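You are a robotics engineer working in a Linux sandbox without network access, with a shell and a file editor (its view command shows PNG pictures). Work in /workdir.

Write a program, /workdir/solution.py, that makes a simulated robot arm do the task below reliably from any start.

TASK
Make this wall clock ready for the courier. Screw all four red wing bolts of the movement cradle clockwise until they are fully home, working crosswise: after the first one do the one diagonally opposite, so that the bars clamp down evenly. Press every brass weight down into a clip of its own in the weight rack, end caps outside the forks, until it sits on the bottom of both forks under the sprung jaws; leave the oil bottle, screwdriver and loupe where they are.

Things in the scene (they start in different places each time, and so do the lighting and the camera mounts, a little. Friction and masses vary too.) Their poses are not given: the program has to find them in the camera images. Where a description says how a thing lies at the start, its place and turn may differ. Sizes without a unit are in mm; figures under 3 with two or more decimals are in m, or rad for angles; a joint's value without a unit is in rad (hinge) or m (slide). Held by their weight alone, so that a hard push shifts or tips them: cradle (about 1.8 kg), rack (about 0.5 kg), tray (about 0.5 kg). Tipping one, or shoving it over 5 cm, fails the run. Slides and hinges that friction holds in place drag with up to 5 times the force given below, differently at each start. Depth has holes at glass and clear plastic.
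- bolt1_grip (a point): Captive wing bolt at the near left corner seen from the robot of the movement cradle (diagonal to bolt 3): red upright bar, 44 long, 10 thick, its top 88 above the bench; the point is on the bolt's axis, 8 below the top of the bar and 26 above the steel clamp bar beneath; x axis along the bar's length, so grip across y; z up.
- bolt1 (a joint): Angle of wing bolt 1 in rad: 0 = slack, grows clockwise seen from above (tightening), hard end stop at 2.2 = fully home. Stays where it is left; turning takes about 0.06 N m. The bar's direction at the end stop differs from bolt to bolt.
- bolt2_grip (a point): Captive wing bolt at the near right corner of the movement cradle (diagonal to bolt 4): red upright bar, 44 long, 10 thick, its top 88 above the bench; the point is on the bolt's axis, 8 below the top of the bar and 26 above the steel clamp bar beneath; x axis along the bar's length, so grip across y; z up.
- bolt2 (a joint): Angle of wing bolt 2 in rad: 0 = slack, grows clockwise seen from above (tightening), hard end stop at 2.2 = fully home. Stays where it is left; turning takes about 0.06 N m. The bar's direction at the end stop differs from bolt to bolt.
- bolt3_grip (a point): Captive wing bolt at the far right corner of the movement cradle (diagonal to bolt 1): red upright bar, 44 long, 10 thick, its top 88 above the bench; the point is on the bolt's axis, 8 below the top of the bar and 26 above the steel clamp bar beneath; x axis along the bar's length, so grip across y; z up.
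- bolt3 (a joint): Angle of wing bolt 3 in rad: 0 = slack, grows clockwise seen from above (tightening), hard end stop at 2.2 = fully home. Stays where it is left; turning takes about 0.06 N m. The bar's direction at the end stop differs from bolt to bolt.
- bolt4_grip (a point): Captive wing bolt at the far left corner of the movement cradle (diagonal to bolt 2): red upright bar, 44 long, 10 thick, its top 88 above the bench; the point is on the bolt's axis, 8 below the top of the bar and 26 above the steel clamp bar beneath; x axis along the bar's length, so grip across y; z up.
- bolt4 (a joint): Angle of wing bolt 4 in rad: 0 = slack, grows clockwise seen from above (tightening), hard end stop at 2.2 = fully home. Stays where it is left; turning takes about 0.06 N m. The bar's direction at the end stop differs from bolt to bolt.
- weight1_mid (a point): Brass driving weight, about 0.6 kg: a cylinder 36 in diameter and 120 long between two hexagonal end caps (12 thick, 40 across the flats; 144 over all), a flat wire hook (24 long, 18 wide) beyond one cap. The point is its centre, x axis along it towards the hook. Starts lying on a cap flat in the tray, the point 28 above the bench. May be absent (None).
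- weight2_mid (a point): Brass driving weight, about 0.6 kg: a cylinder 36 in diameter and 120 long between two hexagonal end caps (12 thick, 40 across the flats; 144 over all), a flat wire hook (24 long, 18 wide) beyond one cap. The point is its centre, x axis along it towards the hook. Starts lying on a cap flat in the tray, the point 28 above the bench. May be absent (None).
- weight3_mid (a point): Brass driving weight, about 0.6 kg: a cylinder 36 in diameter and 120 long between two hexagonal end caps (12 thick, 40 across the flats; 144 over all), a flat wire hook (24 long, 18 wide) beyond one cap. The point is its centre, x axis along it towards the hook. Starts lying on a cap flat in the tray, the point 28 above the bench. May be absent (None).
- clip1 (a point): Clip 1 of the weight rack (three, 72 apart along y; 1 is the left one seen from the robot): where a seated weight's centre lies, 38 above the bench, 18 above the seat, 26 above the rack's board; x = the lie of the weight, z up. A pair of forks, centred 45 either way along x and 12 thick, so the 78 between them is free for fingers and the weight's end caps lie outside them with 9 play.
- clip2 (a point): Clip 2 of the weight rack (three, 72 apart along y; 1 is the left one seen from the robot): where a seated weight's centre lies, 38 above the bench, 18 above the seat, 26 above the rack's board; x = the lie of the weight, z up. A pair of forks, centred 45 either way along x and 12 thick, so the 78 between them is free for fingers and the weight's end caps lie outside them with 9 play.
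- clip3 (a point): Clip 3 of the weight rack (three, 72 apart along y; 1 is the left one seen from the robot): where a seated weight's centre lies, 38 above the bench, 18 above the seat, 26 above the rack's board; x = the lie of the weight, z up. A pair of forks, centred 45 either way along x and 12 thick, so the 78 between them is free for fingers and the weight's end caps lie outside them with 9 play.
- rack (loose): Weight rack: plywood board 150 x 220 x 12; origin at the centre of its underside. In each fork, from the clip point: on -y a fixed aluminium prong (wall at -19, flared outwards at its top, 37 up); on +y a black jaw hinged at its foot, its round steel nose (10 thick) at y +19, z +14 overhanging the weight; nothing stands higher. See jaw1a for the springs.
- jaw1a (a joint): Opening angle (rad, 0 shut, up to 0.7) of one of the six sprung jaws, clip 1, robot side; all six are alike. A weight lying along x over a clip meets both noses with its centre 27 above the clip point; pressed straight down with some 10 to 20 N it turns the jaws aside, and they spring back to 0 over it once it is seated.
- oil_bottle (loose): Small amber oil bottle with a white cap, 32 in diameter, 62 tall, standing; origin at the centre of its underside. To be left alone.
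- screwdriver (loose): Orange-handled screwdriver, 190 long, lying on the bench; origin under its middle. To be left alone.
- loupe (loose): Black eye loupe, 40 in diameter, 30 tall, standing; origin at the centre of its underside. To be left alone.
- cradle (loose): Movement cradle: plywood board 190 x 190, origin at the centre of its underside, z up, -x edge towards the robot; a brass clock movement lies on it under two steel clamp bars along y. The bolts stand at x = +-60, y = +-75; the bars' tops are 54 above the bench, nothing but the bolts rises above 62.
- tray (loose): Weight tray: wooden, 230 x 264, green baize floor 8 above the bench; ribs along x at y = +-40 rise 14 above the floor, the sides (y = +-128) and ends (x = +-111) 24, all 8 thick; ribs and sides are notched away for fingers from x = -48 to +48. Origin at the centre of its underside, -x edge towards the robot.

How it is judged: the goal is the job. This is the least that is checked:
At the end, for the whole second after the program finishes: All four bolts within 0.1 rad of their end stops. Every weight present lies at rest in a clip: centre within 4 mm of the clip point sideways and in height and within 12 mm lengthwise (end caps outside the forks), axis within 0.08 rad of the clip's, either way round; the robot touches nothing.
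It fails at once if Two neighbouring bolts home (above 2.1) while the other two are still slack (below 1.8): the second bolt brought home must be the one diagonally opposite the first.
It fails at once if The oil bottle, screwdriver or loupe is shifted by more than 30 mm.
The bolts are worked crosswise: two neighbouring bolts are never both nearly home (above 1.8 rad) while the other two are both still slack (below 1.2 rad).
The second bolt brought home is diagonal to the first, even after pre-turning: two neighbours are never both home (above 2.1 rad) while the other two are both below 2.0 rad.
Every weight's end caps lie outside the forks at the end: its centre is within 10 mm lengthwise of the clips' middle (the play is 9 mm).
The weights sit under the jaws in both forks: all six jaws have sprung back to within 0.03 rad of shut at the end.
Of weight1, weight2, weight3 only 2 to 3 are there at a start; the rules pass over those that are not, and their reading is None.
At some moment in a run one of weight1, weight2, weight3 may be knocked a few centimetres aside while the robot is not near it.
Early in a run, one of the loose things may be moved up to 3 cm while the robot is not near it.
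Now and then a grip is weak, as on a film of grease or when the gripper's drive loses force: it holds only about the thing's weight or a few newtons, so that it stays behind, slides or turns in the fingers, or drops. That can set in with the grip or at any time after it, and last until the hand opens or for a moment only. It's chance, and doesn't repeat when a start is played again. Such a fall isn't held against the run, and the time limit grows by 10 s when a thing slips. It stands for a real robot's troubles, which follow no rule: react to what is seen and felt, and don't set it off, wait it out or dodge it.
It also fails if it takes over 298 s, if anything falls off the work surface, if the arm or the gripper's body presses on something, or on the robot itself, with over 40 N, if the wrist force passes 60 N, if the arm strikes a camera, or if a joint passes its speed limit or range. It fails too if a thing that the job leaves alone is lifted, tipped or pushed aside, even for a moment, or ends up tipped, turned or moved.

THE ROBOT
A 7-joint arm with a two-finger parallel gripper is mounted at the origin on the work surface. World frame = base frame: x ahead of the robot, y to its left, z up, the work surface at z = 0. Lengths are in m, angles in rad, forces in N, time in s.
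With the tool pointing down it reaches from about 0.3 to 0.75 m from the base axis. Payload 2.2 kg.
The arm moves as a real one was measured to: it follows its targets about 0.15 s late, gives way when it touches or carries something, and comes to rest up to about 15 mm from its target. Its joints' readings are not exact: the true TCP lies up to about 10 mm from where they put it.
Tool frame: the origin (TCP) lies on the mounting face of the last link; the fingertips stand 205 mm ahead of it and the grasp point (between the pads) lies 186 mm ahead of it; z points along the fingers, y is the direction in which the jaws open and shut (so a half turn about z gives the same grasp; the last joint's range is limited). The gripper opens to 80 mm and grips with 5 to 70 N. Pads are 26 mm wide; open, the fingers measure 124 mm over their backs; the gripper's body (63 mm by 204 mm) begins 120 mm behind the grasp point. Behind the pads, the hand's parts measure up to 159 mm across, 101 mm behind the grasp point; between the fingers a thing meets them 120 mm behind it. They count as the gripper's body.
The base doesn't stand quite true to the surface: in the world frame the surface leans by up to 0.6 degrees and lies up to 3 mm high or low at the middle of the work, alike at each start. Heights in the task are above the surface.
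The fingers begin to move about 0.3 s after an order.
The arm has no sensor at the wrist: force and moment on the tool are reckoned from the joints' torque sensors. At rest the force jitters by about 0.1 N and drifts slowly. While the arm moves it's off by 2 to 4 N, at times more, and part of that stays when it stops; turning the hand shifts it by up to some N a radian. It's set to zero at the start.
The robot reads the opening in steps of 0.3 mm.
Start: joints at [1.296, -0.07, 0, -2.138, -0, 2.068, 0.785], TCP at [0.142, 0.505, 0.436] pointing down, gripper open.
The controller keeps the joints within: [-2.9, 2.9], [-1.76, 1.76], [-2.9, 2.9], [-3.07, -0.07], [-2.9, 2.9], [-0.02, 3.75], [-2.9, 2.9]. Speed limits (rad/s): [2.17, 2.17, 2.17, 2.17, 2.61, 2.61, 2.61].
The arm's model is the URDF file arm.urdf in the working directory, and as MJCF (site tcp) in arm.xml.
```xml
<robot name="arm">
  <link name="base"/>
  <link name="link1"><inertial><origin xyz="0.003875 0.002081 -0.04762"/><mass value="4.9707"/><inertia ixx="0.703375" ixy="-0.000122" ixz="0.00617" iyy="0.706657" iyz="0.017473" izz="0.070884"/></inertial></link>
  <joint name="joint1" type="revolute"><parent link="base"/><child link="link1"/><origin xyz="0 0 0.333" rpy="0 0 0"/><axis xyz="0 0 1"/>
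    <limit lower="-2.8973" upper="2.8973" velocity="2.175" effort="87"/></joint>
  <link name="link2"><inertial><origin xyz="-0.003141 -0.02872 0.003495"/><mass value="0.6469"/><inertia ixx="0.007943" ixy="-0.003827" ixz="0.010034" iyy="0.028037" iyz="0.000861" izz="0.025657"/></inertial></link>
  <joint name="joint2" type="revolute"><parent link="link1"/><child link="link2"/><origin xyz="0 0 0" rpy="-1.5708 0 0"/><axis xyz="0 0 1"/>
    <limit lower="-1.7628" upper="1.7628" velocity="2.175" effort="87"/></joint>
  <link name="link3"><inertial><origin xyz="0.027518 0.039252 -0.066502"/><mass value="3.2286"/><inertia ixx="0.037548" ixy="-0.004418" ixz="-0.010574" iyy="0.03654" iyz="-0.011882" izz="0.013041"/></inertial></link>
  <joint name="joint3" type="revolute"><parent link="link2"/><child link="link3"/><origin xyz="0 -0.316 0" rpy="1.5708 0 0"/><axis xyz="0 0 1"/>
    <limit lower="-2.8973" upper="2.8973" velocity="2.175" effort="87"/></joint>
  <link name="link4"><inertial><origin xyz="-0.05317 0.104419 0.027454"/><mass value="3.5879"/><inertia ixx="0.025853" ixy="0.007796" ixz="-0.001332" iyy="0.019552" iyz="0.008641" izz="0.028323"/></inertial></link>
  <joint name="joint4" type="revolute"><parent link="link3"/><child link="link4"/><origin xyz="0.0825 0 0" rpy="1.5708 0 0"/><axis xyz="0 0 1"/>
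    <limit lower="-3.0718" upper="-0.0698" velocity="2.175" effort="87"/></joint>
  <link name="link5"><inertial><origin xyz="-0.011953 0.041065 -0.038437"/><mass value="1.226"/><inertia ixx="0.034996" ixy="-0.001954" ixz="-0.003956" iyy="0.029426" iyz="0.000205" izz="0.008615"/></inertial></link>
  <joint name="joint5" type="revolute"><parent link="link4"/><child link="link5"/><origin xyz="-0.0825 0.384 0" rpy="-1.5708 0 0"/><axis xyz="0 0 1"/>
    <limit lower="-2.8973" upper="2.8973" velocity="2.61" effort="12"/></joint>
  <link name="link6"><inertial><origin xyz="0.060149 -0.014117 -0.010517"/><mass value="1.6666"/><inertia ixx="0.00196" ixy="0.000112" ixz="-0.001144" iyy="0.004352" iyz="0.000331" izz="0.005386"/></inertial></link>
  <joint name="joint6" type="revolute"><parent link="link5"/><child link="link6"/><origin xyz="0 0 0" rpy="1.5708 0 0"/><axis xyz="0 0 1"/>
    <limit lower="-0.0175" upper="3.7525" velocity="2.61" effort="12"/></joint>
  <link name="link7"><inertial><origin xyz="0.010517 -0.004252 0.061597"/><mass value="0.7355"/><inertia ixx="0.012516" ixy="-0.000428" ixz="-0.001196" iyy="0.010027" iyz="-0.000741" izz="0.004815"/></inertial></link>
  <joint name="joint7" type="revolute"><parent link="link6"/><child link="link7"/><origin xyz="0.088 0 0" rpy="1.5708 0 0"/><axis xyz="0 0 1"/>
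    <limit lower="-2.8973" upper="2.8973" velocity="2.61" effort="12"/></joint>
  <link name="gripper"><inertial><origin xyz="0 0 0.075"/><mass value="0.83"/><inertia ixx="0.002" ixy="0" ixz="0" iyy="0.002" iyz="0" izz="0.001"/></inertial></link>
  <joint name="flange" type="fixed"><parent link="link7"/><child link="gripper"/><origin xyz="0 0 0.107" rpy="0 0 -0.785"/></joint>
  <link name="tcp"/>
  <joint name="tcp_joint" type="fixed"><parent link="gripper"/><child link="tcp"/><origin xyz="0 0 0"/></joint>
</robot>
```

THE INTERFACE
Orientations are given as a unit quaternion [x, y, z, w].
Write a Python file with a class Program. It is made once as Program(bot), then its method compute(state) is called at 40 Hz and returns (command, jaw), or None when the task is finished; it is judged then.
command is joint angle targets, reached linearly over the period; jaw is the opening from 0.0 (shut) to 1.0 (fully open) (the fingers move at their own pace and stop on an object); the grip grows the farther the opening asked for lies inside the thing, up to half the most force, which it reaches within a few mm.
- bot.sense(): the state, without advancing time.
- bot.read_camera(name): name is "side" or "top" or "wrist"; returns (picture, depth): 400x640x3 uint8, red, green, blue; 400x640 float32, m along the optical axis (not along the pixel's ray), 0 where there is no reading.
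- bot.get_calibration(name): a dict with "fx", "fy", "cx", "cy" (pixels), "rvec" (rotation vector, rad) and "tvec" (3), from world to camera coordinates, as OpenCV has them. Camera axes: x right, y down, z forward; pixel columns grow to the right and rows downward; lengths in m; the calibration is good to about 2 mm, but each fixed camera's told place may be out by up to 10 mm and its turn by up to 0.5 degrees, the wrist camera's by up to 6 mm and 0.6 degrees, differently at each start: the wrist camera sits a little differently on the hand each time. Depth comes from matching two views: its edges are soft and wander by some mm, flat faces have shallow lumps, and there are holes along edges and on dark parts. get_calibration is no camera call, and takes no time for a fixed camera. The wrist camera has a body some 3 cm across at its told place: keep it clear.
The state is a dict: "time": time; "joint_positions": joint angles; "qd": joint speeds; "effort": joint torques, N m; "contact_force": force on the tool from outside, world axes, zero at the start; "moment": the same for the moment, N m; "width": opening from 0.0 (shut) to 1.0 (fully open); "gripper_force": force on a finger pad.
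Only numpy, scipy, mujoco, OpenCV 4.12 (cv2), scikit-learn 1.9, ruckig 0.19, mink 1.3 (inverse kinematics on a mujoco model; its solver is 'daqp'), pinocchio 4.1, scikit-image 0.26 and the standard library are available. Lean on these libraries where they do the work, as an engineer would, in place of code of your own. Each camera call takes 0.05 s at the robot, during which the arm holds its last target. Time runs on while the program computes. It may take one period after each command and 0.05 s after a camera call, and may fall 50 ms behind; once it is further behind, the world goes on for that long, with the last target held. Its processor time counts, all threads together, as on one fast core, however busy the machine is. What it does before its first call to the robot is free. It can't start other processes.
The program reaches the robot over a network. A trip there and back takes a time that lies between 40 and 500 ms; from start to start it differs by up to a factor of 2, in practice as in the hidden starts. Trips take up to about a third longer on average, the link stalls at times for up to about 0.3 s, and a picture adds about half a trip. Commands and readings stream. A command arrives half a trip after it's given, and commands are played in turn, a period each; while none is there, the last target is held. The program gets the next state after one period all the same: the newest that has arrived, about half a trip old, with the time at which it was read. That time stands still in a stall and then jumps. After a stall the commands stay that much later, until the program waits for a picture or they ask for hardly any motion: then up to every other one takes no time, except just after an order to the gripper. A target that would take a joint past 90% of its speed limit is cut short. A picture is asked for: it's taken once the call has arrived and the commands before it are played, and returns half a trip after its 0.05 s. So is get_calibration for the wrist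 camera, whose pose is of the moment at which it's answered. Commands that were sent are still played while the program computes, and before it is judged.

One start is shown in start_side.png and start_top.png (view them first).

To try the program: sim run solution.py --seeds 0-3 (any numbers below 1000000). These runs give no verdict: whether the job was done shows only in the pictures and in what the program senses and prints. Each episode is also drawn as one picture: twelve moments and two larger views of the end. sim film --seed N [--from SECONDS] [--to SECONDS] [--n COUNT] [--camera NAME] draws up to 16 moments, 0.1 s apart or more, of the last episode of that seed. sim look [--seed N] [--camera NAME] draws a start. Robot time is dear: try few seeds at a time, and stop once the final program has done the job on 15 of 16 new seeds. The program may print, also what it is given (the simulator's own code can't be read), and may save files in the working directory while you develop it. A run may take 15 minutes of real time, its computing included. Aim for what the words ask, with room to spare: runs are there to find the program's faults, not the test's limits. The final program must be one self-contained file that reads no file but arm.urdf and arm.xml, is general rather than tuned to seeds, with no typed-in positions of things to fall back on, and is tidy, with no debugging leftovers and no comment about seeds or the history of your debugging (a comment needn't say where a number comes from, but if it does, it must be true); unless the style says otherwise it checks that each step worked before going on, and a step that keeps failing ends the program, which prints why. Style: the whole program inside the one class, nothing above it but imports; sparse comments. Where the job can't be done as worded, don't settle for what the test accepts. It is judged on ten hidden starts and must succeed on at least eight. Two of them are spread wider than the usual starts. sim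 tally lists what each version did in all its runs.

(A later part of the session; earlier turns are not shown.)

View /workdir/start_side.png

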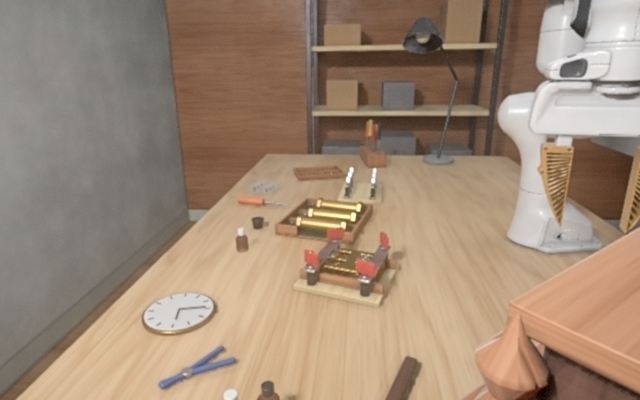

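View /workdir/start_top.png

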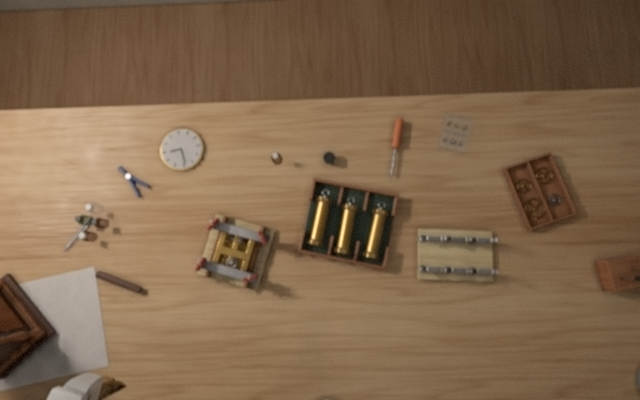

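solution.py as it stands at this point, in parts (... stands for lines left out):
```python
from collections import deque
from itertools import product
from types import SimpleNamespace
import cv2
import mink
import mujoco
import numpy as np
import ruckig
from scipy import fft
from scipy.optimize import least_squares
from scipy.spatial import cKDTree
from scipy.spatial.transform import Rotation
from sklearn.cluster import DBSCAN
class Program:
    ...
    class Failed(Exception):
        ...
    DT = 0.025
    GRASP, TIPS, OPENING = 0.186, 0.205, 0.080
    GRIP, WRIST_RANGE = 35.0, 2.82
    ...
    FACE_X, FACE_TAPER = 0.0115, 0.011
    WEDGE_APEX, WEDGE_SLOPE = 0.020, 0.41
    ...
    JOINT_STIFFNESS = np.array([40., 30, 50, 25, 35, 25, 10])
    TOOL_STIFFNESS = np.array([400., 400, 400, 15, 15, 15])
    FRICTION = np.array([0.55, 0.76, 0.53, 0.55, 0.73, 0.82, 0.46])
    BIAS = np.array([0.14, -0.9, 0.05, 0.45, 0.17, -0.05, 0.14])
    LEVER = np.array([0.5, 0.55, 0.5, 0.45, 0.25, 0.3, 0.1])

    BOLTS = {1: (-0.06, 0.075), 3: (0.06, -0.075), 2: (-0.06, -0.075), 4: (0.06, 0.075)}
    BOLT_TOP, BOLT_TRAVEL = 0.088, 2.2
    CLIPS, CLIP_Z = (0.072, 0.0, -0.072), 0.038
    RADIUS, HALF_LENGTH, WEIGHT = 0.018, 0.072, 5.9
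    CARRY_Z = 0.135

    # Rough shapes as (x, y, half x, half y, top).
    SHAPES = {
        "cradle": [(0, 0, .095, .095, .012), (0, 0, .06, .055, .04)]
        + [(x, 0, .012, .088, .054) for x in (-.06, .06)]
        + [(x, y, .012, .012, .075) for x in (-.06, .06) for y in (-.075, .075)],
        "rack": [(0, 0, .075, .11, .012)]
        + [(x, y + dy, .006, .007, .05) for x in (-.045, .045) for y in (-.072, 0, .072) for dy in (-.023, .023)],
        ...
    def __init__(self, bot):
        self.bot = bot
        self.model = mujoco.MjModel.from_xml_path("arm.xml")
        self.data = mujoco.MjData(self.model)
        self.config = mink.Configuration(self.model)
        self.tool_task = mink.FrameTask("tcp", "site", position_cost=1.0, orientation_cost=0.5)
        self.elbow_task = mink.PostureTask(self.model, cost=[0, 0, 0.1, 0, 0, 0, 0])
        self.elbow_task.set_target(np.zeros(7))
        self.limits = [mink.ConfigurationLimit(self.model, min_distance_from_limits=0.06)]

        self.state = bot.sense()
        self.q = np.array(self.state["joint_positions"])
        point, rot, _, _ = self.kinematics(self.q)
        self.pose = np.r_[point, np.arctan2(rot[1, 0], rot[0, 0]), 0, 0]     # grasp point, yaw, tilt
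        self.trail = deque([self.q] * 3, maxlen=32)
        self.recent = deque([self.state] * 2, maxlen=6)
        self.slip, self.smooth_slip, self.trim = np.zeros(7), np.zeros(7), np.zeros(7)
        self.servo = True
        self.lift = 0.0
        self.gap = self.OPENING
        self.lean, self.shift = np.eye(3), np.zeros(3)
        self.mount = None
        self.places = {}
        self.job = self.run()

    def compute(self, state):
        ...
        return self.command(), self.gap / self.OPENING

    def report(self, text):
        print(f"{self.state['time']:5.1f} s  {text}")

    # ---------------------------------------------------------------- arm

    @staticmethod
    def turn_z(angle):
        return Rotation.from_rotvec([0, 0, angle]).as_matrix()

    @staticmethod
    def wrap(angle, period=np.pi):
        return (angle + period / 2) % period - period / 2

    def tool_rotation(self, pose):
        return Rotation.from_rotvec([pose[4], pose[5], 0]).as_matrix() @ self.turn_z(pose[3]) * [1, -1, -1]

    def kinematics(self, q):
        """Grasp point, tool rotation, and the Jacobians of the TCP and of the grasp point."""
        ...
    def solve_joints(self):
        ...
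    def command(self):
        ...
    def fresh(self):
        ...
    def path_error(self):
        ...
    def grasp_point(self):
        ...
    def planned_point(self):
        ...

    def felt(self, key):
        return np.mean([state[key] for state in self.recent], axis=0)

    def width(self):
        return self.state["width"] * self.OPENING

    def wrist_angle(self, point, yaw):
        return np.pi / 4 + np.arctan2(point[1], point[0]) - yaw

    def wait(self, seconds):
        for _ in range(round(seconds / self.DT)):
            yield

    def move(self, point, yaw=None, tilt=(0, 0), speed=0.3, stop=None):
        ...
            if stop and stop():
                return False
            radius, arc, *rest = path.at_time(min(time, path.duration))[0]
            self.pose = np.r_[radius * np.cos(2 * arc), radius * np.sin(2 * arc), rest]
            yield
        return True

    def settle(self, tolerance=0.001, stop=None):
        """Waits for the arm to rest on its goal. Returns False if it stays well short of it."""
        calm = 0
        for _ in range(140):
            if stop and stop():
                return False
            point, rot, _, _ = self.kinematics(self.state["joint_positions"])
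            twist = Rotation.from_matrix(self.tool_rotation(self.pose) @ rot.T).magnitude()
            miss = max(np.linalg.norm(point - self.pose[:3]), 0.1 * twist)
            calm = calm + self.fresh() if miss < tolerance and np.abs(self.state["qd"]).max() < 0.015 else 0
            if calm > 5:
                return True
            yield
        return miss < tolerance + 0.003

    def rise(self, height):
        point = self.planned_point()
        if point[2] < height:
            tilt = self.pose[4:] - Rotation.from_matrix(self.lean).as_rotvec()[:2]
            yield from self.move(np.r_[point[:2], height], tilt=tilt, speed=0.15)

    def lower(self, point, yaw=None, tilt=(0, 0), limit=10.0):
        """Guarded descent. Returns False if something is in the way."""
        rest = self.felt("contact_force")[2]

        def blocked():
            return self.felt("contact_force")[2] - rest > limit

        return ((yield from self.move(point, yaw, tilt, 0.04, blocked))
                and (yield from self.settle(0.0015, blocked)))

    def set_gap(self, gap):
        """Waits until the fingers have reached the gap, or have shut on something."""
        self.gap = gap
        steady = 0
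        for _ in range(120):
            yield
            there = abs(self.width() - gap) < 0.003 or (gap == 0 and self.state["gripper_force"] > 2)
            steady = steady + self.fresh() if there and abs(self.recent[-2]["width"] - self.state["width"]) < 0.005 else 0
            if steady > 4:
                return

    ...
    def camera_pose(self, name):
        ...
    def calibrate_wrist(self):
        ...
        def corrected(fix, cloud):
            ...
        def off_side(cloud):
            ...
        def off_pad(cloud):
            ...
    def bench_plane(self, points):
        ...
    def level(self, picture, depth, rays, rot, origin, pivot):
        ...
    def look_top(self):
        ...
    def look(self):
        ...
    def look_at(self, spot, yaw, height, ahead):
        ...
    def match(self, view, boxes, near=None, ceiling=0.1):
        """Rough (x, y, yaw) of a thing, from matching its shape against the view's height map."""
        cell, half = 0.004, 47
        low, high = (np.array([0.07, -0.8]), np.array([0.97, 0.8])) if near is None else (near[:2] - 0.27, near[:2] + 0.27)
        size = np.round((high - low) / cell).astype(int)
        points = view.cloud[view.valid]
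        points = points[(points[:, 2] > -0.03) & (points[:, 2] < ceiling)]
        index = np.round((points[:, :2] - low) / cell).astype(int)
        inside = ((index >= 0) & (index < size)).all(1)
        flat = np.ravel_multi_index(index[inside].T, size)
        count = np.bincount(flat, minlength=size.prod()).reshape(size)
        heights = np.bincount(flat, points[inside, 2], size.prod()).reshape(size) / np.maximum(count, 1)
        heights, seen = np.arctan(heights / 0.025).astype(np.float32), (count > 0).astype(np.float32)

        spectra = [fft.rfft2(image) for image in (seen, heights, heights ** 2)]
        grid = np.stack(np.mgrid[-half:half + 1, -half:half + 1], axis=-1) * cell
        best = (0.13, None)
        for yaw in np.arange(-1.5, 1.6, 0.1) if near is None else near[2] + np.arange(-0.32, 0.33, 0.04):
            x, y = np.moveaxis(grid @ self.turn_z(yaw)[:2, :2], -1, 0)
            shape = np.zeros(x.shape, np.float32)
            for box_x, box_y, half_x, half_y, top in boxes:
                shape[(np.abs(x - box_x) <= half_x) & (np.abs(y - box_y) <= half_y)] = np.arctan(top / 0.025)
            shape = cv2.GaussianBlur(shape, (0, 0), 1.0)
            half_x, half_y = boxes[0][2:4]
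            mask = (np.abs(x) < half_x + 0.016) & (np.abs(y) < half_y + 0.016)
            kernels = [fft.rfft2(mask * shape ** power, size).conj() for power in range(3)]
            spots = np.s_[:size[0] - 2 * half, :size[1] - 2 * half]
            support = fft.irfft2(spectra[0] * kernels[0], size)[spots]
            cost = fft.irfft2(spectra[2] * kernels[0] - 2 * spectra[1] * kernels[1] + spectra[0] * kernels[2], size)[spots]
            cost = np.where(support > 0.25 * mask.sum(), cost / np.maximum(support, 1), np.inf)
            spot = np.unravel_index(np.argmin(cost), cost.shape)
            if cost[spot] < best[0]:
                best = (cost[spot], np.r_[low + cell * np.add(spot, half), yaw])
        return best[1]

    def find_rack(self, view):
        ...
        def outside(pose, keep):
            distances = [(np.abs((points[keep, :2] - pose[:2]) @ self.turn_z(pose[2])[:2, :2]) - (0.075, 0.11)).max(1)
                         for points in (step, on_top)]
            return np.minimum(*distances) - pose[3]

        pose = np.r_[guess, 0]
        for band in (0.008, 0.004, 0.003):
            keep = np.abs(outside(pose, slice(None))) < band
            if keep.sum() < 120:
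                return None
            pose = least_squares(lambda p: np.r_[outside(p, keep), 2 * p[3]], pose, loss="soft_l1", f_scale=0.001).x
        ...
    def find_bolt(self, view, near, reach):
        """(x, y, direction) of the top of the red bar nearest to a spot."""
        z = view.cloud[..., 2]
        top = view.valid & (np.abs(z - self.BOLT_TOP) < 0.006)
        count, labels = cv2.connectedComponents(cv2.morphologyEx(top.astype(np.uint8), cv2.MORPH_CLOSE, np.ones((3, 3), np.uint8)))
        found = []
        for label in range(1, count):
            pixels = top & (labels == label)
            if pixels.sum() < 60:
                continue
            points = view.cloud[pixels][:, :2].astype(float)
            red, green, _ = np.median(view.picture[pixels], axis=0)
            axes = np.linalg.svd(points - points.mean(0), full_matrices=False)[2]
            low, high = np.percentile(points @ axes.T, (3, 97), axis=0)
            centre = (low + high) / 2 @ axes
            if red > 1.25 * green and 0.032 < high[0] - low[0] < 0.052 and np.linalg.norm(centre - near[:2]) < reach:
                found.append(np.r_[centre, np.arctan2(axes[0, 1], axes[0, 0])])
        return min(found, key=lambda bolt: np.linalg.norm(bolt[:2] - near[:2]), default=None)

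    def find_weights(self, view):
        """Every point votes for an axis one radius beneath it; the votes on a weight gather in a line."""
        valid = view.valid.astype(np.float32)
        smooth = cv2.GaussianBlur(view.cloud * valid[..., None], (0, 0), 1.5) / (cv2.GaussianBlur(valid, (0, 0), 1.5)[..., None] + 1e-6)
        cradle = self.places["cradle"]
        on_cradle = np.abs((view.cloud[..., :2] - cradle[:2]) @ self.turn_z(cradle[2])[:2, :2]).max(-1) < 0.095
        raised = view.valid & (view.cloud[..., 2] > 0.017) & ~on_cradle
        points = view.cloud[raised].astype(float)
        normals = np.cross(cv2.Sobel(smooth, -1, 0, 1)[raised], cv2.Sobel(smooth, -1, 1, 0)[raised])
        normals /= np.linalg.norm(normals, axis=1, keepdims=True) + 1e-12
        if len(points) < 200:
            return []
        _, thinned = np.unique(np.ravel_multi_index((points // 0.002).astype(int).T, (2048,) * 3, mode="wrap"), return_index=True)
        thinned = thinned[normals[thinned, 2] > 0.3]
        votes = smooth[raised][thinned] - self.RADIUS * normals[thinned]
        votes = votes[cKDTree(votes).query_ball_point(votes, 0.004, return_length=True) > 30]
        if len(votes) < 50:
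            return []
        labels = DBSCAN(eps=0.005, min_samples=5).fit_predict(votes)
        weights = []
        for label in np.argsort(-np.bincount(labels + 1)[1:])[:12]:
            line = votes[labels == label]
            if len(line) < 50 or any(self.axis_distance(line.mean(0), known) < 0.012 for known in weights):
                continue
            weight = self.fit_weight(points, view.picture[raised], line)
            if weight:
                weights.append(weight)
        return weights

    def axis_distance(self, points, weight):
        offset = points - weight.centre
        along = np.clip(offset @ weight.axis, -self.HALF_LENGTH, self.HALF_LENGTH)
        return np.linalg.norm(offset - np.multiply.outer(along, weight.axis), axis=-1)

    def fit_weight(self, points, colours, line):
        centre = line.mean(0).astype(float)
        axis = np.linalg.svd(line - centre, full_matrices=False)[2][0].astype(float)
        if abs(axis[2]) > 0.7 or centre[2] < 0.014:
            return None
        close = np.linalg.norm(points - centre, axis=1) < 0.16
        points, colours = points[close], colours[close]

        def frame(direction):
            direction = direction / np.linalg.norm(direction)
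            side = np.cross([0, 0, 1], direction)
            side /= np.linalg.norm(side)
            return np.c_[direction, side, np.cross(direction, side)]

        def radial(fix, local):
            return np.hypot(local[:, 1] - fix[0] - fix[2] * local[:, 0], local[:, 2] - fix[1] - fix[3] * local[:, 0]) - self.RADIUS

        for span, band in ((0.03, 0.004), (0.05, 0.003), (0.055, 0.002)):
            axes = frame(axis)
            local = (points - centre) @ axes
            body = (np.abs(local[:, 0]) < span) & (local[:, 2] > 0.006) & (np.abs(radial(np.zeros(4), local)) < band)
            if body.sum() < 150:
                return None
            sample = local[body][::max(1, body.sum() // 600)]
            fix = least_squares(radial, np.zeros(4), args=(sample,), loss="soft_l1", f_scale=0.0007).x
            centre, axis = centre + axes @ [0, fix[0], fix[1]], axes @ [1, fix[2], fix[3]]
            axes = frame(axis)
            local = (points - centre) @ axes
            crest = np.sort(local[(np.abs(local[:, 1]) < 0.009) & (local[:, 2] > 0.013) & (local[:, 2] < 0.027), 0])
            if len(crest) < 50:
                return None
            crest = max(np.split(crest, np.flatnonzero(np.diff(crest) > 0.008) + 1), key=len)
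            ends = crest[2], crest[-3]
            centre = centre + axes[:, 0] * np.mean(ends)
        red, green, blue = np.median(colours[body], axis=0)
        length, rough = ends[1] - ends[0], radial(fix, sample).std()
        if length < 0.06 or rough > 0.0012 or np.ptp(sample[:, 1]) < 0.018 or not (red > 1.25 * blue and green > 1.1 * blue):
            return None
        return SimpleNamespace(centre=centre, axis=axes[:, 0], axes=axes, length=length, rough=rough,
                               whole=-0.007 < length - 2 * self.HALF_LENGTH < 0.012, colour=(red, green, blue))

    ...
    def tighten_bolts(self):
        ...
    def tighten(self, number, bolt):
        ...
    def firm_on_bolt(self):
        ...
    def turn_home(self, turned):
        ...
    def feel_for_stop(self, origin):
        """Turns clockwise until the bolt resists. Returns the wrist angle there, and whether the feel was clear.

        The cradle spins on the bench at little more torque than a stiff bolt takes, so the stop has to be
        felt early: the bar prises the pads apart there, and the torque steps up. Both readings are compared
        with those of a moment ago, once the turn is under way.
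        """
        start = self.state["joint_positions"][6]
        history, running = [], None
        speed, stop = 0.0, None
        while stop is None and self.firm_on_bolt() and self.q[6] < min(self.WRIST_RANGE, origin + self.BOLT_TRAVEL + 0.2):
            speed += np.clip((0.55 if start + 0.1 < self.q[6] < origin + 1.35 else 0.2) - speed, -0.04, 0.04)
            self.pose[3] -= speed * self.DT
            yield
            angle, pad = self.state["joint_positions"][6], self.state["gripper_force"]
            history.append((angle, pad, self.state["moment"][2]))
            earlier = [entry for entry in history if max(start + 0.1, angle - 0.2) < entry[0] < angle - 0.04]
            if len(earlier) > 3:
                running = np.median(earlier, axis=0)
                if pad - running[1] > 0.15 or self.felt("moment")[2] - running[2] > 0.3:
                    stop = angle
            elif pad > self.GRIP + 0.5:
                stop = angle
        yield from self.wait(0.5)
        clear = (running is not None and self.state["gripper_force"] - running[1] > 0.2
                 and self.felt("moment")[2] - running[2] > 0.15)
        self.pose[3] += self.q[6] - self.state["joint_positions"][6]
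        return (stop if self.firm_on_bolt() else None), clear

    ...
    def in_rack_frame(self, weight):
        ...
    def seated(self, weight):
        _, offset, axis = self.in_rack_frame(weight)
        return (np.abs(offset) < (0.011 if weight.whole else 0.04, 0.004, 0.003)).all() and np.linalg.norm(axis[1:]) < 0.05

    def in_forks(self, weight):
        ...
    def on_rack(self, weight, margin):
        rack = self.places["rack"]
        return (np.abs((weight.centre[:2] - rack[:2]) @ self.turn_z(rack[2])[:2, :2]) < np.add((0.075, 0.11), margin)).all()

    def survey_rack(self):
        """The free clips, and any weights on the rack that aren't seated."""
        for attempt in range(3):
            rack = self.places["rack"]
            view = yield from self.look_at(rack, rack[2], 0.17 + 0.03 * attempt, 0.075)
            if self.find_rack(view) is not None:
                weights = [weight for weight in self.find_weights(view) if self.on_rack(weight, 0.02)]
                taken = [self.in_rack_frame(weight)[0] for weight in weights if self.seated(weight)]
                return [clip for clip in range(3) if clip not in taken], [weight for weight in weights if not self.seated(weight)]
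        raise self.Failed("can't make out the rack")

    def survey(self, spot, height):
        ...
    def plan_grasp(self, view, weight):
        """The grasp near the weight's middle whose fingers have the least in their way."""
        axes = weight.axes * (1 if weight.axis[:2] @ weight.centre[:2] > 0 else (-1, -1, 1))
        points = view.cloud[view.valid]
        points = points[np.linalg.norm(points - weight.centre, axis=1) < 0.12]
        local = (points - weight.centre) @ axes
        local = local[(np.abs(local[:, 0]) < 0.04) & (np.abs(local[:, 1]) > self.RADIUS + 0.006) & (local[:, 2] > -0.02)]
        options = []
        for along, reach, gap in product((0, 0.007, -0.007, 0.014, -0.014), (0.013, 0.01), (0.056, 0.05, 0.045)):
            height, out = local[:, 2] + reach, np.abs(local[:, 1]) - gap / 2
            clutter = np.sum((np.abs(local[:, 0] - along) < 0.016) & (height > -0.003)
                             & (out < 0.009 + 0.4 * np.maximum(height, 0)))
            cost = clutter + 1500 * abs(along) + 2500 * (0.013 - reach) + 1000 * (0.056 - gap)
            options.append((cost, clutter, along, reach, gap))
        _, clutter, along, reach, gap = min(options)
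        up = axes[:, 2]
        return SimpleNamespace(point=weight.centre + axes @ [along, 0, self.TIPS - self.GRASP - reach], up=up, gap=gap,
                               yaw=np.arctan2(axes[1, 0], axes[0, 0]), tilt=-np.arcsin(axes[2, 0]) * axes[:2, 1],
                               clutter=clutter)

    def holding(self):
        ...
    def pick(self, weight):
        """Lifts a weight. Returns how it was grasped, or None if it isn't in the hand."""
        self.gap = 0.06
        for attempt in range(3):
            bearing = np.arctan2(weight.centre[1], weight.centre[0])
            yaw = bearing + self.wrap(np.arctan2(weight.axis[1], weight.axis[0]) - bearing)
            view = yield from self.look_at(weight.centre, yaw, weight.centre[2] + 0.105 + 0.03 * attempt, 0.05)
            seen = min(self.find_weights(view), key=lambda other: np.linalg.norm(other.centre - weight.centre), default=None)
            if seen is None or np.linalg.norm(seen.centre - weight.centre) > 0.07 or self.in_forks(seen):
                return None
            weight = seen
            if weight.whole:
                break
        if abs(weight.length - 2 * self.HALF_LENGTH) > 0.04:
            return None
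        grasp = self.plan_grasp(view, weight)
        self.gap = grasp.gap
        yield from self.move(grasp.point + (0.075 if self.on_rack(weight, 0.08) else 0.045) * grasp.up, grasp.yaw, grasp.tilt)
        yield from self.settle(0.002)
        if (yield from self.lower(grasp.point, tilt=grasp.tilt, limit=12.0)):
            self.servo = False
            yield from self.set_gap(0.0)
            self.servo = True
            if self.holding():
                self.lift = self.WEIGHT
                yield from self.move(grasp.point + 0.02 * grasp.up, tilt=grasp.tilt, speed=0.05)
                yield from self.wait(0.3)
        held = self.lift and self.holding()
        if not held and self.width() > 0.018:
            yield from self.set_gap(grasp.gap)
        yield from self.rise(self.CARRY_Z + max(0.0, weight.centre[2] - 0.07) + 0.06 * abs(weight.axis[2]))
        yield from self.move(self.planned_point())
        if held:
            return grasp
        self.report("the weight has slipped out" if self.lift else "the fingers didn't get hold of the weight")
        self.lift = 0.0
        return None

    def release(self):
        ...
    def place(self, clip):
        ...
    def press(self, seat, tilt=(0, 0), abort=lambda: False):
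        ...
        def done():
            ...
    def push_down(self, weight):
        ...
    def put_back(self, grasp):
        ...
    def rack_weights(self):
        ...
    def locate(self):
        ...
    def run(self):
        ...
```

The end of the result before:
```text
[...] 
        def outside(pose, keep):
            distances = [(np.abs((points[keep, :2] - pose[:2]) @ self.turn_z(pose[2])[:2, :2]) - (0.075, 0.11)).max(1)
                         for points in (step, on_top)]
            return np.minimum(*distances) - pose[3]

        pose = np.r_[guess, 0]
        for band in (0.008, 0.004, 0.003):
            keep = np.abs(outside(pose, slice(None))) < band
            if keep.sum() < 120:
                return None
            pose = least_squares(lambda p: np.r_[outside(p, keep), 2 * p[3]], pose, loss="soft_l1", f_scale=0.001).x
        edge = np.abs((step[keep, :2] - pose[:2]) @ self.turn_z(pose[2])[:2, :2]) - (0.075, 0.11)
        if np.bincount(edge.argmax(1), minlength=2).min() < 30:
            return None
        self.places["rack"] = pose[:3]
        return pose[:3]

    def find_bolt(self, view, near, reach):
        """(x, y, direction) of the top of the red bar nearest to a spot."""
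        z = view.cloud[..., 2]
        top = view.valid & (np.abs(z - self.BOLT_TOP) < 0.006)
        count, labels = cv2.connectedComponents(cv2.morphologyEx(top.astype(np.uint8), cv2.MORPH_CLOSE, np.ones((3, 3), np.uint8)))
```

```bash
cd /workdir; python - <<'E'
s=open('solution.py').read()
def R(a,b):
    global s
    assert s.count(a)==1,(a,s.count(a)); s=s.replace(a,b)
R("self.mount = None","self.mount, self.rays = None, None")
R("""    def wrap(angle, period=np.pi):
        return (angle + period / 2) % period - period / 2""","""    def wrap(angle):
        \"\"\"The same direction of a bar, within a quarter turn of zero.\"\"\"
        return (angle + np.pi / 2) % np.pi - np.pi / 2""")
R("def lower(self, point, yaw=None, tilt","def lower(self, point, tilt")
R("self.move(point, yaw, tilt, 0.04, blocked)","self.move(point, tilt=tilt, speed=0.04, stop=blocked)")
R("tolerance=0.001, stop","tolerance, stop")
R("""    def wrist_angle(self, point, yaw):
""","""    @staticmethod
    def wrist_angle(point, yaw):
        \"\"\"The last joint's angle for a yaw of the hand over a point, and the other way round.\"\"\"
""")
R("# Rough shapes as (x, y, half x, half y, top).","# Rough shapes as boxes (x, y, half x, half y, top), the outline first.")
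R("    BOLTS = {","    # The bolts are listed in the order they are worked: each pair is a diagonal.\n    BOLTS = {")
R("""            steady = steady + self.fresh() if there and abs(self.recent[-2]["width"] - self.state["width"]) < 0.005 else 0
""","""            still = abs(self.recent[-2]["width"] - self.state["width"]) < 0.005
            steady = steady + self.fresh() if there and still else 0
""")
R("""        low, high = (np.array([0.07, -0.8]), np.array([0.97, 0.8])) if near is None else (near[:2] - 0.27, near[:2] + 0.27)
""","""        if near is None:
            low, high, yaws = np.array([0.07, -0.8]), np.array([0.97, 0.8]), np.arange(-1.5, 1.6, 0.1)
        else:
            low, high, yaws = near[:2] - 0.27, near[:2] + 0.27, near[2] + np.arange(-0.32, 0.33, 0.04)
""")
R("for yaw in np.arange(-1.5, 1.6, 0.1) if near is None else near[2] + np.arange(-0.32, 0.33, 0.04):","for yaw in yaws:")
R("""            cost = fft.irfft2(spectra[2] * kernels[0] - 2 * spectra[1] * kernels[1] + spectra[0] * kernels[2], size)[spots]
""","""            squared_misfit = spectra[2] * kernels[0] - 2 * spectra[1] * kernels[1] + spectra[0] * kernels[2]
            cost = fft.irfft2(squared_misfit, size)[spots]
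""")
R("""        count, labels = cv2.connectedComponents(cv2.morphologyEx(top.astype(np.uint8), cv2.MORPH_CLOSE, np.ones((3, 3), np.uint8)))
""","""        solid = cv2.morphologyEx(top.astype(np.uint8), cv2.MORPH_CLOSE, np.ones((3, 3), np.uint8))
        count, labels = cv2.connectedComponents(solid)
""")
R("if red > 1.25 * green and","if red > 1.15 * green and")
R("""        smooth = cv2.GaussianBlur(view.cloud * valid[..., None], (0, 0), 1.5) / (cv2.GaussianBlur(valid, (0, 0), 1.5)[..., None] + 1e-6)
""","""        smooth = cv2.GaussianBlur(view.cloud * valid[..., None], (0, 0), 1.5)
        smooth /= cv2.GaussianBlur(valid, (0, 0), 1.5)[..., None] + 1e-6
""")
R("""        _, thinned = np.unique(np.ravel_multi_index((points // 0.002).astype(int).T, (2048,) * 3, mode="wrap"), return_index=True)
""","""        voxels = np.ravel_multi_index((points // 0.002).astype(int).T, (2048,) * 3, mode="wrap")
        _, thinned = np.unique(voxels, return_index=True)
""")
R("""            return np.hypot(local[:, 1] - fix[0] - fix[2] * local[:, 0], local[:, 2] - fix[1] - fix[3] * local[:, 0]) - self.RADIUS
""","""            return np.linalg.norm(local[:, 1:] - fix[:2] - fix[2:] * local[:, :1], axis=1) - self.RADIUS
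""")
R("""        if length < 0.06 or rough > 0.0012 or np.ptp(sample[:, 1]) < 0.018 or not (red > 1.25 * blue and green > 1.1 * blue):
""","""        brassy = red > 1.15 * blue and green > 1.05 * blue
        if length < 0.06 or rough > 0.0012 or np.ptp(sample[:, 1]) < 0.018 or not brassy:
""")
R("""length=length, rough=rough,
                               whole=-0.007 < length - 2 * self.HALF_LENGTH < 0.012, colour=(red, green, blue))""","""length=length,
                               whole=-0.007 < length - 2 * self.HALF_LENGTH < 0.012)""")
R("""    def fit_weight(self, points, colours, line):
""","""    def fit_weight(self, points, colours, line):
        \"\"\"Fits a cylinder about a line of votes and finds its ends. Returns None if it is no weight.\"\"\"
""")
R("""            speed += np.clip((0.55 if start + 0.1 < self.q[6] < origin + 1.35 else 0.2) - speed, -0.04, 0.04)
""","""            speed += np.clip((0.55 if start + 0.1 < self.q[6] < origin + 1.35 else 0.2) - speed, -0.04, 0.04)
""")
R("""        while stop is None and self.firm_on_bolt() and self.q[6] < min(self.WRIST_RANGE, origin + self.BOLT_TRAVEL + 0.2):
""","""        limit = min(self.WRIST_RANGE, origin + self.BOLT_TRAVEL + 0.2)
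        while stop is None and self.firm_on_bolt() and self.q[6] < limit:
""")
R("""        return (np.abs(offset) < (0.011 if weight.whole else 0.04, 0.004, 0.003)).all() and np.linalg.norm(axis[1:]) < 0.05
""","""        allowed = (0.011 if weight.whole else 0.04, 0.004, 0.003)
        return (np.abs(offset) < allowed).all() and np.linalg.norm(axis[1:]) < 0.05
""")
R("""        return (np.abs((weight.centre[:2] - rack[:2]) @ self.turn_z(rack[2])[:2, :2]) < np.add((0.075, 0.11), margin)).all()
""","""        offset = (weight.centre[:2] - rack[:2]) @ self.turn_z(rack[2])[:2, :2]
        return (np.abs(offset) < np.add(self.BOARD, margin)).all()
""")
s=s.replace("- (0.075, 0.11)","- self.BOARD")
R("    CLIPS, CLIP_Z = (0.072, 0.0, -0.072), 0.038","    BOARD, CLIPS, CLIP_Z = (0.075, 0.11), (0.072, 0.0, -0.072), 0.038")
R("""                return [clip for clip in range(3) if clip not in taken], [weight for weight in weights if not self.seated(weight)]
""","""                strays = [weight for weight in weights if not self.seated(weight)]
                return [clip for clip in range(3) if clip not in taken], strays
""")
R("""        local = local[(np.abs(local[:, 0]) < 0.04) & (np.abs(local[:, 1]) > self.RADIUS + 0.006) & (local[:, 2] > -0.02)]
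""","""        beside = (np.abs(local[:, 0]) < 0.04) & (np.abs(local[:, 1]) > self.RADIUS + 0.006)
        local = local[beside & (local[:, 2] > -0.02)]
""")
R("""            seen = min(self.find_weights(view), key=lambda other: np.linalg.norm(other.centre - weight.centre), default=None)
""","""            seen = min(self.find_weights(view), default=None,
                       key=lambda other: np.linalg.norm(other.centre - weight.centre))
""")
R("""        yield from self.move(grasp.point + (0.075 if self.on_rack(weight, 0.08) else 0.045) * grasp.up, grasp.yaw, grasp.tilt)
""","""        standoff = 0.075 if self.on_rack(weight, 0.08) else 0.045
        yield from self.move(grasp.point + standoff * grasp.up, grasp.yaw, grasp.tilt)
""")
open('solution.py','w').write(s)
E
awk 'length>120{print FNR": "$0}' solution.py; sed -n '520,$p' solution.py
```

```text
            return None
        return SimpleNamespace(centre=centre, axis=axes[:, 0], axes=axes, length=length,
                               whole=-0.007 < length - 2 * self.HALF_LENGTH < 0.012)

    # ---------------------------------------------------------------- bolts

    def tighten_bolts(self):
        bolts = {}
        for attempt in range(3):
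            cradle = self.places["cradle"]
            view = yield from self.look_at(cradle, np.arctan2(cradle[1], cradle[0]), 0.24 + 0.02 * attempt, 0.085)
            cradle = self.match(view, self.SHAPES["cradle"], cradle)
            if cradle is None:
                continue
            self.places["cradle"] = cradle
            bolts = {number: self.find_bolt(view, cradle[:2] + self.turn_z(cradle[2])[:2, :2] @ offset, 0.025)
                     for number, offset in self.BOLTS.items()}
            if all(bolt is not None for bolt in bolts.values()):
                break
        else:
            raise self.Failed("can't make out the cradle's four bolts")
        for number, bolt in bolts.items():
            yield from self.tighten(number, bolt)

    def tighten(self, number, bolt):
        hover = self.BOLT_TOP + 0.041
        turned = 0.0
        for attempt in range(6):
            self.gap = 0.04
            # Of the two grasps, the one that leaves the wrist room to turn.
            middle = -1.15 if attempt == 0 else -0.8
            yaw = self.wrist_angle(bolt, middle + self.wrap(self.wrist_angle(bolt, bolt[2]) - middle))
            yield from self.move(np.r_[bolt[:2], hover], yaw)
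            yield from self.settle(0.004)
            seen = self.find_bolt(self.look(), bolt, 0.045)
            if seen is None:
                continue
            yaw += self.wrap(seen[2] - yaw)
            moved, bolt = np.linalg.norm(seen[:2] - bolt[:2]), seen
            if moved > 0.012 or abs(self.wrist_angle(bolt, yaw)) > self.WRIST_RANGE:
                continue
            yield from self.move(np.r_[bolt[:2], hover - 0.008], yaw)
            yield from self.settle(0.003)
            home = False
            if (yield from self.lower(np.r_[bolt[:2], self.BOLT_TOP - 0.003])):
                self.servo = False
                yield from self.set_gap(0.0)
                if self.firm_on_bolt():
                    home = yield from self.turn_home(turned)
                yield from self.set_gap(0.04)
                self.servo = True
            yield from self.rise(hover)
            yield from self.settle(0.004)
            turned, bolt[2] = turned + yaw - self.pose[3], self.pose[3]
            seen = self.find_bolt(self.look(), bolt, 0.045)
            if seen is None:
                continue
            lag, bolt = self.wrap(seen[2] - bolt[2]), seen
            turned -= lag
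            if home and abs(lag) < 0.2:
                self.report(f"bolt {number} is home after {turned:.2f} rad")
                return
            self.report(f"bolt {number} isn't home yet; gripping it again")
        raise self.Failed(f"bolt {number} won't go home")

    def firm_on_bolt(self):
        return 0.005 < self.width() < 0.013 and self.state["gripper_force"] > 0.8 * self.GRIP

    def turn_home(self, turned):
        """Turns the gripped bolt to its stop. A stop that is faint or comes early must be felt twice."""
        origin = self.state["joint_positions"][6] - turned
        last = self.state["joint_positions"][6] if turned > 1.0 else None
        for _ in range(4):
            if last is not None:
                back = max(last - 0.3, origin, -self.WRIST_RANGE)
                yield from self.move(self.planned_point(), self.pose[3] + self.q[6] - back)
                yield from self.wait(0.4)
            stop, clear = yield from self.feel_for_stop(origin)
            if stop is None:
                return self.firm_on_bolt() and self.state["joint_positions"][6] - origin > self.BOLT_TRAVEL + 0.1
            if (clear and stop - origin > 1.4) or (last is not None and abs(stop - last) < 0.1):
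                return True
            last = stop
        return False

    def feel_for_stop(self, origin):
        """Turns clockwise until the bolt resists. Returns the wrist angle there, and whether the feel was clear.

        The cradle spins on the bench at little more torque than a stiff bolt takes, so the stop has to be
        felt early: the bar prises the pads apart there, and the torque steps up. Both readings are compared
        with those of a moment ago, once the turn is under way.
        """
        start = self.state["joint_positions"][6]
        history, running = [], None
        speed, stop = 0.0, None
        limit = min(self.WRIST_RANGE, origin + self.BOLT_TRAVEL + 0.2)
        while stop is None and self.firm_on_bolt() and self.q[6] < limit:
            speed += np.clip((0.55 if start + 0.1 < self.q[6] < origin + 1.35 else 0.2) - speed, -0.04, 0.04)
            self.pose[3] -= speed * self.DT
            yield
            angle, pad = self.state["joint_positions"][6], self.state["gripper_force"]
            history.append((angle, pad, self.state["moment"][2]))
            earlier = [entry for entry in history if max(start + 0.1, angle - 0.2) < entry[0] < angle - 0.04]
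            if len(earlier) > 3:
                running = np.median(earlier, axis=0)
                if pad - running[1] > 0.15 or self.felt("moment")[2] - running[2] > 0.3:
                    stop = angle
            elif pad > self.GRIP + 0.5:
                stop = angle
        yield from self.wait(0.5)
        clear = (running is not None and self.state["gripper_force"] - running[1] > 0.2
                 and self.felt("moment")[2] - running[2] > 0.15)
        self.pose[3] += self.q[6] - self.state["joint_positions"][6]
        return (stop if self.firm_on_bolt() else None), clear

    # ---------------------------------------------------------------- weights

    def in_rack_frame(self, weight):
        """The nearest clip, the weight's offset from it, and its axis."""
        rack = self.places["rack"]
        rot = self.turn_z(rack[2])
        offset = (weight.centre - np.r_[rack[:2], self.CLIP_Z]) @ rot
        clip = int(np.argmin(np.abs(offset[1] - np.array(self.CLIPS))))
        return clip, offset - [0, self.CLIPS[clip], 0], weight.axis @ rot

    def seated(self, weight):
        _, offset, axis = self.in_rack_frame(weight)
        allowed = (0.011 if weight.whole else 0.04, 0.004, 0.003)
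        return (np.abs(offset) < allowed).all() and np.linalg.norm(axis[1:]) < 0.05

    def in_forks(self, weight):
        _, offset, axis = self.in_rack_frame(weight)
        return (np.abs(offset) < (0.012, 0.008, 0.033)).all() and abs(axis[1]) < 0.15

    def on_rack(self, weight, margin):
        rack = self.places["rack"]
        offset = (weight.centre[:2] - rack[:2]) @ self.turn_z(rack[2])[:2, :2]
        return (np.abs(offset) < np.add(self.BOARD, margin)).all()

    def survey_rack(self):
        """The free clips, and any weights on the rack that aren't seated."""
        for attempt in range(3):
            rack = self.places["rack"]
            view = yield from self.look_at(rack, rack[2], 0.17 + 0.03 * attempt, 0.075)
            if self.find_rack(view) is not None:
                weights = [weight for weight in self.find_weights(view) if self.on_rack(weight, 0.02)]
                taken = [self.in_rack_frame(weight)[0] for weight in weights if self.seated(weight)]
                strays = [weight for weight in weights if not self.seated(weight)]
                return [clip for clip in range(3) if clip not in taken], strays
        raise self.Failed("can't make out the rack")

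    def survey(self, spot, height):
        """The weights that lie around a spot, away from the rack, the handiest first."""
        view = yield from self.look_at(spot, np.arctan2(spot[1], spot[0]), height, 0.08)
        weights = [weight for weight in self.find_weights(view)
                   if not self.on_rack(weight, 0.0) and 0.28 < np.linalg.norm(weight.centre[:2]) < 0.82]
        return sorted(weights, key=lambda weight: (not weight.whole, self.plan_grasp(view, weight).clutter > 10,
                                                   np.linalg.norm(weight.centre[:2] - self.places["rack"][:2])))

    def plan_grasp(self, view, weight):
        """The grasp near the weight's middle whose fingers have the least in their way."""
        axes = weight.axes * (1 if weight.axis[:2] @ weight.centre[:2] > 0 else (-1, -1, 1))
        points = view.cloud[view.valid]
        points = points[np.linalg.norm(points - weight.centre, axis=1) < 0.12]
        local = (points - weight.centre) @ axes
        beside = (np.abs(local[:, 0]) < 0.04) & (np.abs(local[:, 1]) > self.RADIUS + 0.006)
        local = local[beside & (local[:, 2] > -0.02)]
        options = []
        for along, reach, gap in product((0, 0.007, -0.007, 0.014, -0.014), (0.013, 0.01), (0.056, 0.05, 0.045)):
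            height, out = local[:, 2] + reach, np.abs(local[:, 1]) - gap / 2
            clutter = np.sum((np.abs(local[:, 0] - along) < 0.016) & (height > -0.003)
                             & (out < 0.009 + 0.4 * np.maximum(height, 0)))
            cost = clutter + 1500 * abs(along) + 2500 * (0.013 - reach) + 1000 * (0.056 - gap)
            options.append((cost, clutter, along, reach, gap))
        _, clutter, along, reach, gap = min(options)
        up = axes[:, 2]
        return SimpleNamespace(point=weight.centre + axes @ [along, 0, self.TIPS - self.GRASP - reach], up=up, gap=gap,
                               yaw=np.arctan2(axes[1, 0], axes[0, 0]), tilt=-np.arcsin(axes[2, 0]) * axes[:2, 1],
                               clutter=clutter)

    def holding(self):
        return 0.018 < self.width() < 0.042

    def pick(self, weight):
        """Lifts a weight. Returns how it was grasped, or None if it isn't in the hand."""
        self.gap = 0.06
        for attempt in range(3):
            bearing = np.arctan2(weight.centre[1], weight.centre[0])
            yaw = bearing + self.wrap(np.arctan2(weight.axis[1], weight.axis[0]) - bearing)
            view = yield from self.look_at(weight.centre, yaw, weight.centre[2] + 0.105 + 0.03 * attempt, 0.05)
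            seen = min(self.find_weights(view), default=None,
                       key=lambda other: np.linalg.norm(other.centre - weight.centre))
            if seen is None or np.linalg.norm(seen.centre - weight.centre) > 0.07 or self.in_forks(seen):
                return None
            weight = seen
            if weight.whole:
                break
        if abs(weight.length - 2 * self.HALF_LENGTH) > 0.04:
            return None
        grasp = self.plan_grasp(view, weight)
        self.gap = grasp.gap
        standoff = 0.075 if self.on_rack(weight, 0.08) else 0.045
        yield from self.move(grasp.point + standoff * grasp.up, grasp.yaw, grasp.tilt)
        yield from self.settle(0.002)
        if (yield from self.lower(grasp.point, tilt=grasp.tilt, limit=12.0)):
            self.servo = False
            yield from self.set_gap(0.0)
            self.servo = True
            if self.holding():
                self.lift = self.WEIGHT
                yield from self.move(grasp.point + 0.02 * grasp.up, tilt=grasp.tilt, speed=0.05)
                yield from self.wait(0.3)
        held = self.lift and self.holding()
        if not held and self.width() > 0.018:
            yield from self.set_gap(grasp.gap)
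        yield from self.rise(self.CARRY_Z + max(0.0, weight.centre[2] - 0.07) + 0.06 * abs(weight.axis[2]))
        yield from self.move(self.planned_point())
        if held:
            return grasp
        self.report("the weight has slipped out" if self.lift else "the fingers didn't get hold of the weight")
        self.lift = 0.0
        return None

    def release(self):
        self.servo = False
        yield from self.set_gap(0.05)
        self.servo, self.lift = True, 0.0
        yield from self.rise(0.13)

    def place(self, clip):
        """Carries the held weight to a clip and presses it in. Returns False if it has to be put back."""
        for attempt in range(3):
            rack = self.places["rack"]
            height = max(self.CARRY_Z, self.planned_point()[2]) + 0.015 * attempt
            spot = np.r_[rack[:2], 0] + self.turn_z(rack[2]) @ [-0.06, self.CLIPS[clip] * 0.6, height]
            if (yield from self.move(spot, rack[2], speed=0.25, stop=lambda: not self.holding())):
                yield from self.settle(0.003)
            if not self.holding():
                self.report("the weight has slipped out")
                return True
            view = self.look()
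            rack = self.find_rack(view)
            held = [weight for weight in self.find_weights(view) if self.axis_distance(view.hand, weight) < 0.04]
            if rack is not None and held:
                break
        else:
            return False

        # The end beneath the camera tells where the weight lies lengthwise.
        weight = held[0]
        axis = weight.axis @ view.tool
        axis *= np.sign(axis[0])
        centre = (weight.centre - view.hand) @ view.tool + axis * (weight.length / 2 - self.HALF_LENGTH + 0.001)
        if abs(axis[2]) > 0.3 or abs(centre[0]) > 0.021:
            return False
        rot = self.turn_z(rack[2])
        yaw, tilt = rack[2] + axis[1], -axis[2] * rot[:2, 1]
        seat = np.r_[rack[:2], self.CLIP_Z] + rot @ [0, self.CLIPS[clip] - 0.0005, 0]
        seat -= self.tool_rotation(np.r_[0, 0, 0, yaw, tilt]) @ centre
        yield from self.move(seat + [0, 0, 0.068], yaw, tilt)
        yield from self.settle(0.002)
        if self.holding() and (yield from self.lower(seat + [0, 0, 0.036], tilt=tilt)):
            yield from self.press(seat, tilt, abort=lambda: not self.holding())
        elif self.holding():
            yield from self.rise(self.CARRY_Z)
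            return False
        return True

    def press(self, seat, tilt=(0, 0), abort=lambda: False):
        """Pushes a weight past the jaws until it is felt on the bottom of the forks."""
        self.servo = False
        rest = self.felt("contact_force")[2]

        def done():
            force = self.felt("contact_force")[2] - rest
            return force > 34 or abort() or (force > 14 and self.grasp_point()[2] < seat[2] + 0.003)

        yield from self.move(seat - [0, 0, 0.04], tilt=tilt, speed=0.022, stop=done)
        yield from self.move(np.r_[seat[:2], self.grasp_point()[2] - 0.006], tilt=tilt, speed=0.08)

    def push_down(self, weight):
        """Seats a weight that lies in its forks, with the fingertips astride its crest: a pull could lift the rack."""
        self.gap = 0.014
        crest = np.sqrt(self.RADIUS ** 2 - (self.gap / 2) ** 2) + self.TIPS - self.GRASP
        yield from self.move(weight.centre + [0, 0, crest + 0.035], self.places["rack"][2])
        yield from self.settle(0.002)
        if (yield from self.lower(weight.centre + [0, 0, crest + 0.008])):
            yield from self.press(np.r_[weight.centre[:2], self.CLIP_Z + crest])
        self.servo = True
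        yield from self.rise(0.13)
        self.gap = 0.05

    def put_back(self, grasp):
        yield from self.move(np.r_[grasp.point[:2], self.planned_point()[2]], grasp.yaw, speed=0.25)
        yield from self.settle(0.003)
        yield from self.lower(grasp.point, tilt=grasp.tilt, limit=7.0)

    def rack_weights(self):
        free, strays = yield from self.survey_rack()
        total, setbacks = 2, 0
        while free:
            loose = strays or (yield from self.survey(self.places["tray"], 0.21))
            for share in (0.5, 1.0, 0.0):
                if not loose and 3 - len(free) < total:
                    loose = yield from self.survey(share * self.places["rack"] + (1 - share) * self.places["tray"], 0.3)
            total = min(3, max(total, 3 - len(free) + sum(weight.length > 0.1 for weight in loose)))
            if not loose:
                if 3 - len(free) < total:
                    raise self.Failed("a weight is missing")
                return
            before, weight = len(free), loose[setbacks % len(loose) if setbacks > 1 else 0]
            grasp = None
            if self.in_forks(weight):
                yield from self.push_down(weight)
            else:
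                grasp = yield from self.pick(weight)
            if grasp:
                if not (yield from self.place(free[0])):
                    yield from self.put_back(grasp)
                yield from self.release()
            if grasp or strays:
                free, strays = yield from self.survey_rack()
            if len(free) < before:
                self.report(f"{3 - len(free)} of {total} weights seated")
            else:
                setbacks += 1
                if setbacks > 6:
                    raise self.Failed("a weight can't be brought into its clip")
                self.report("that weight isn't seated; trying again")

    # ---------------------------------------------------------------- the job

    def locate(self):
        for _ in range(3):
            view = self.look_top()
            self.places = {name: self.match(view, boxes) for name, boxes in self.SHAPES.items()}
            missing = [name for name, place in self.places.items() if place is None]
            if not missing:
                return
            yield from self.wait(0.5)
        raise self.Failed(f"can't find the {missing[0]}")

    def run(self):
        self.calibrate_wrist()
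        yield from self.locate()
        yield from self.tighten_bolts()
        yield from self.rack_weights()
        self.report("done")
```

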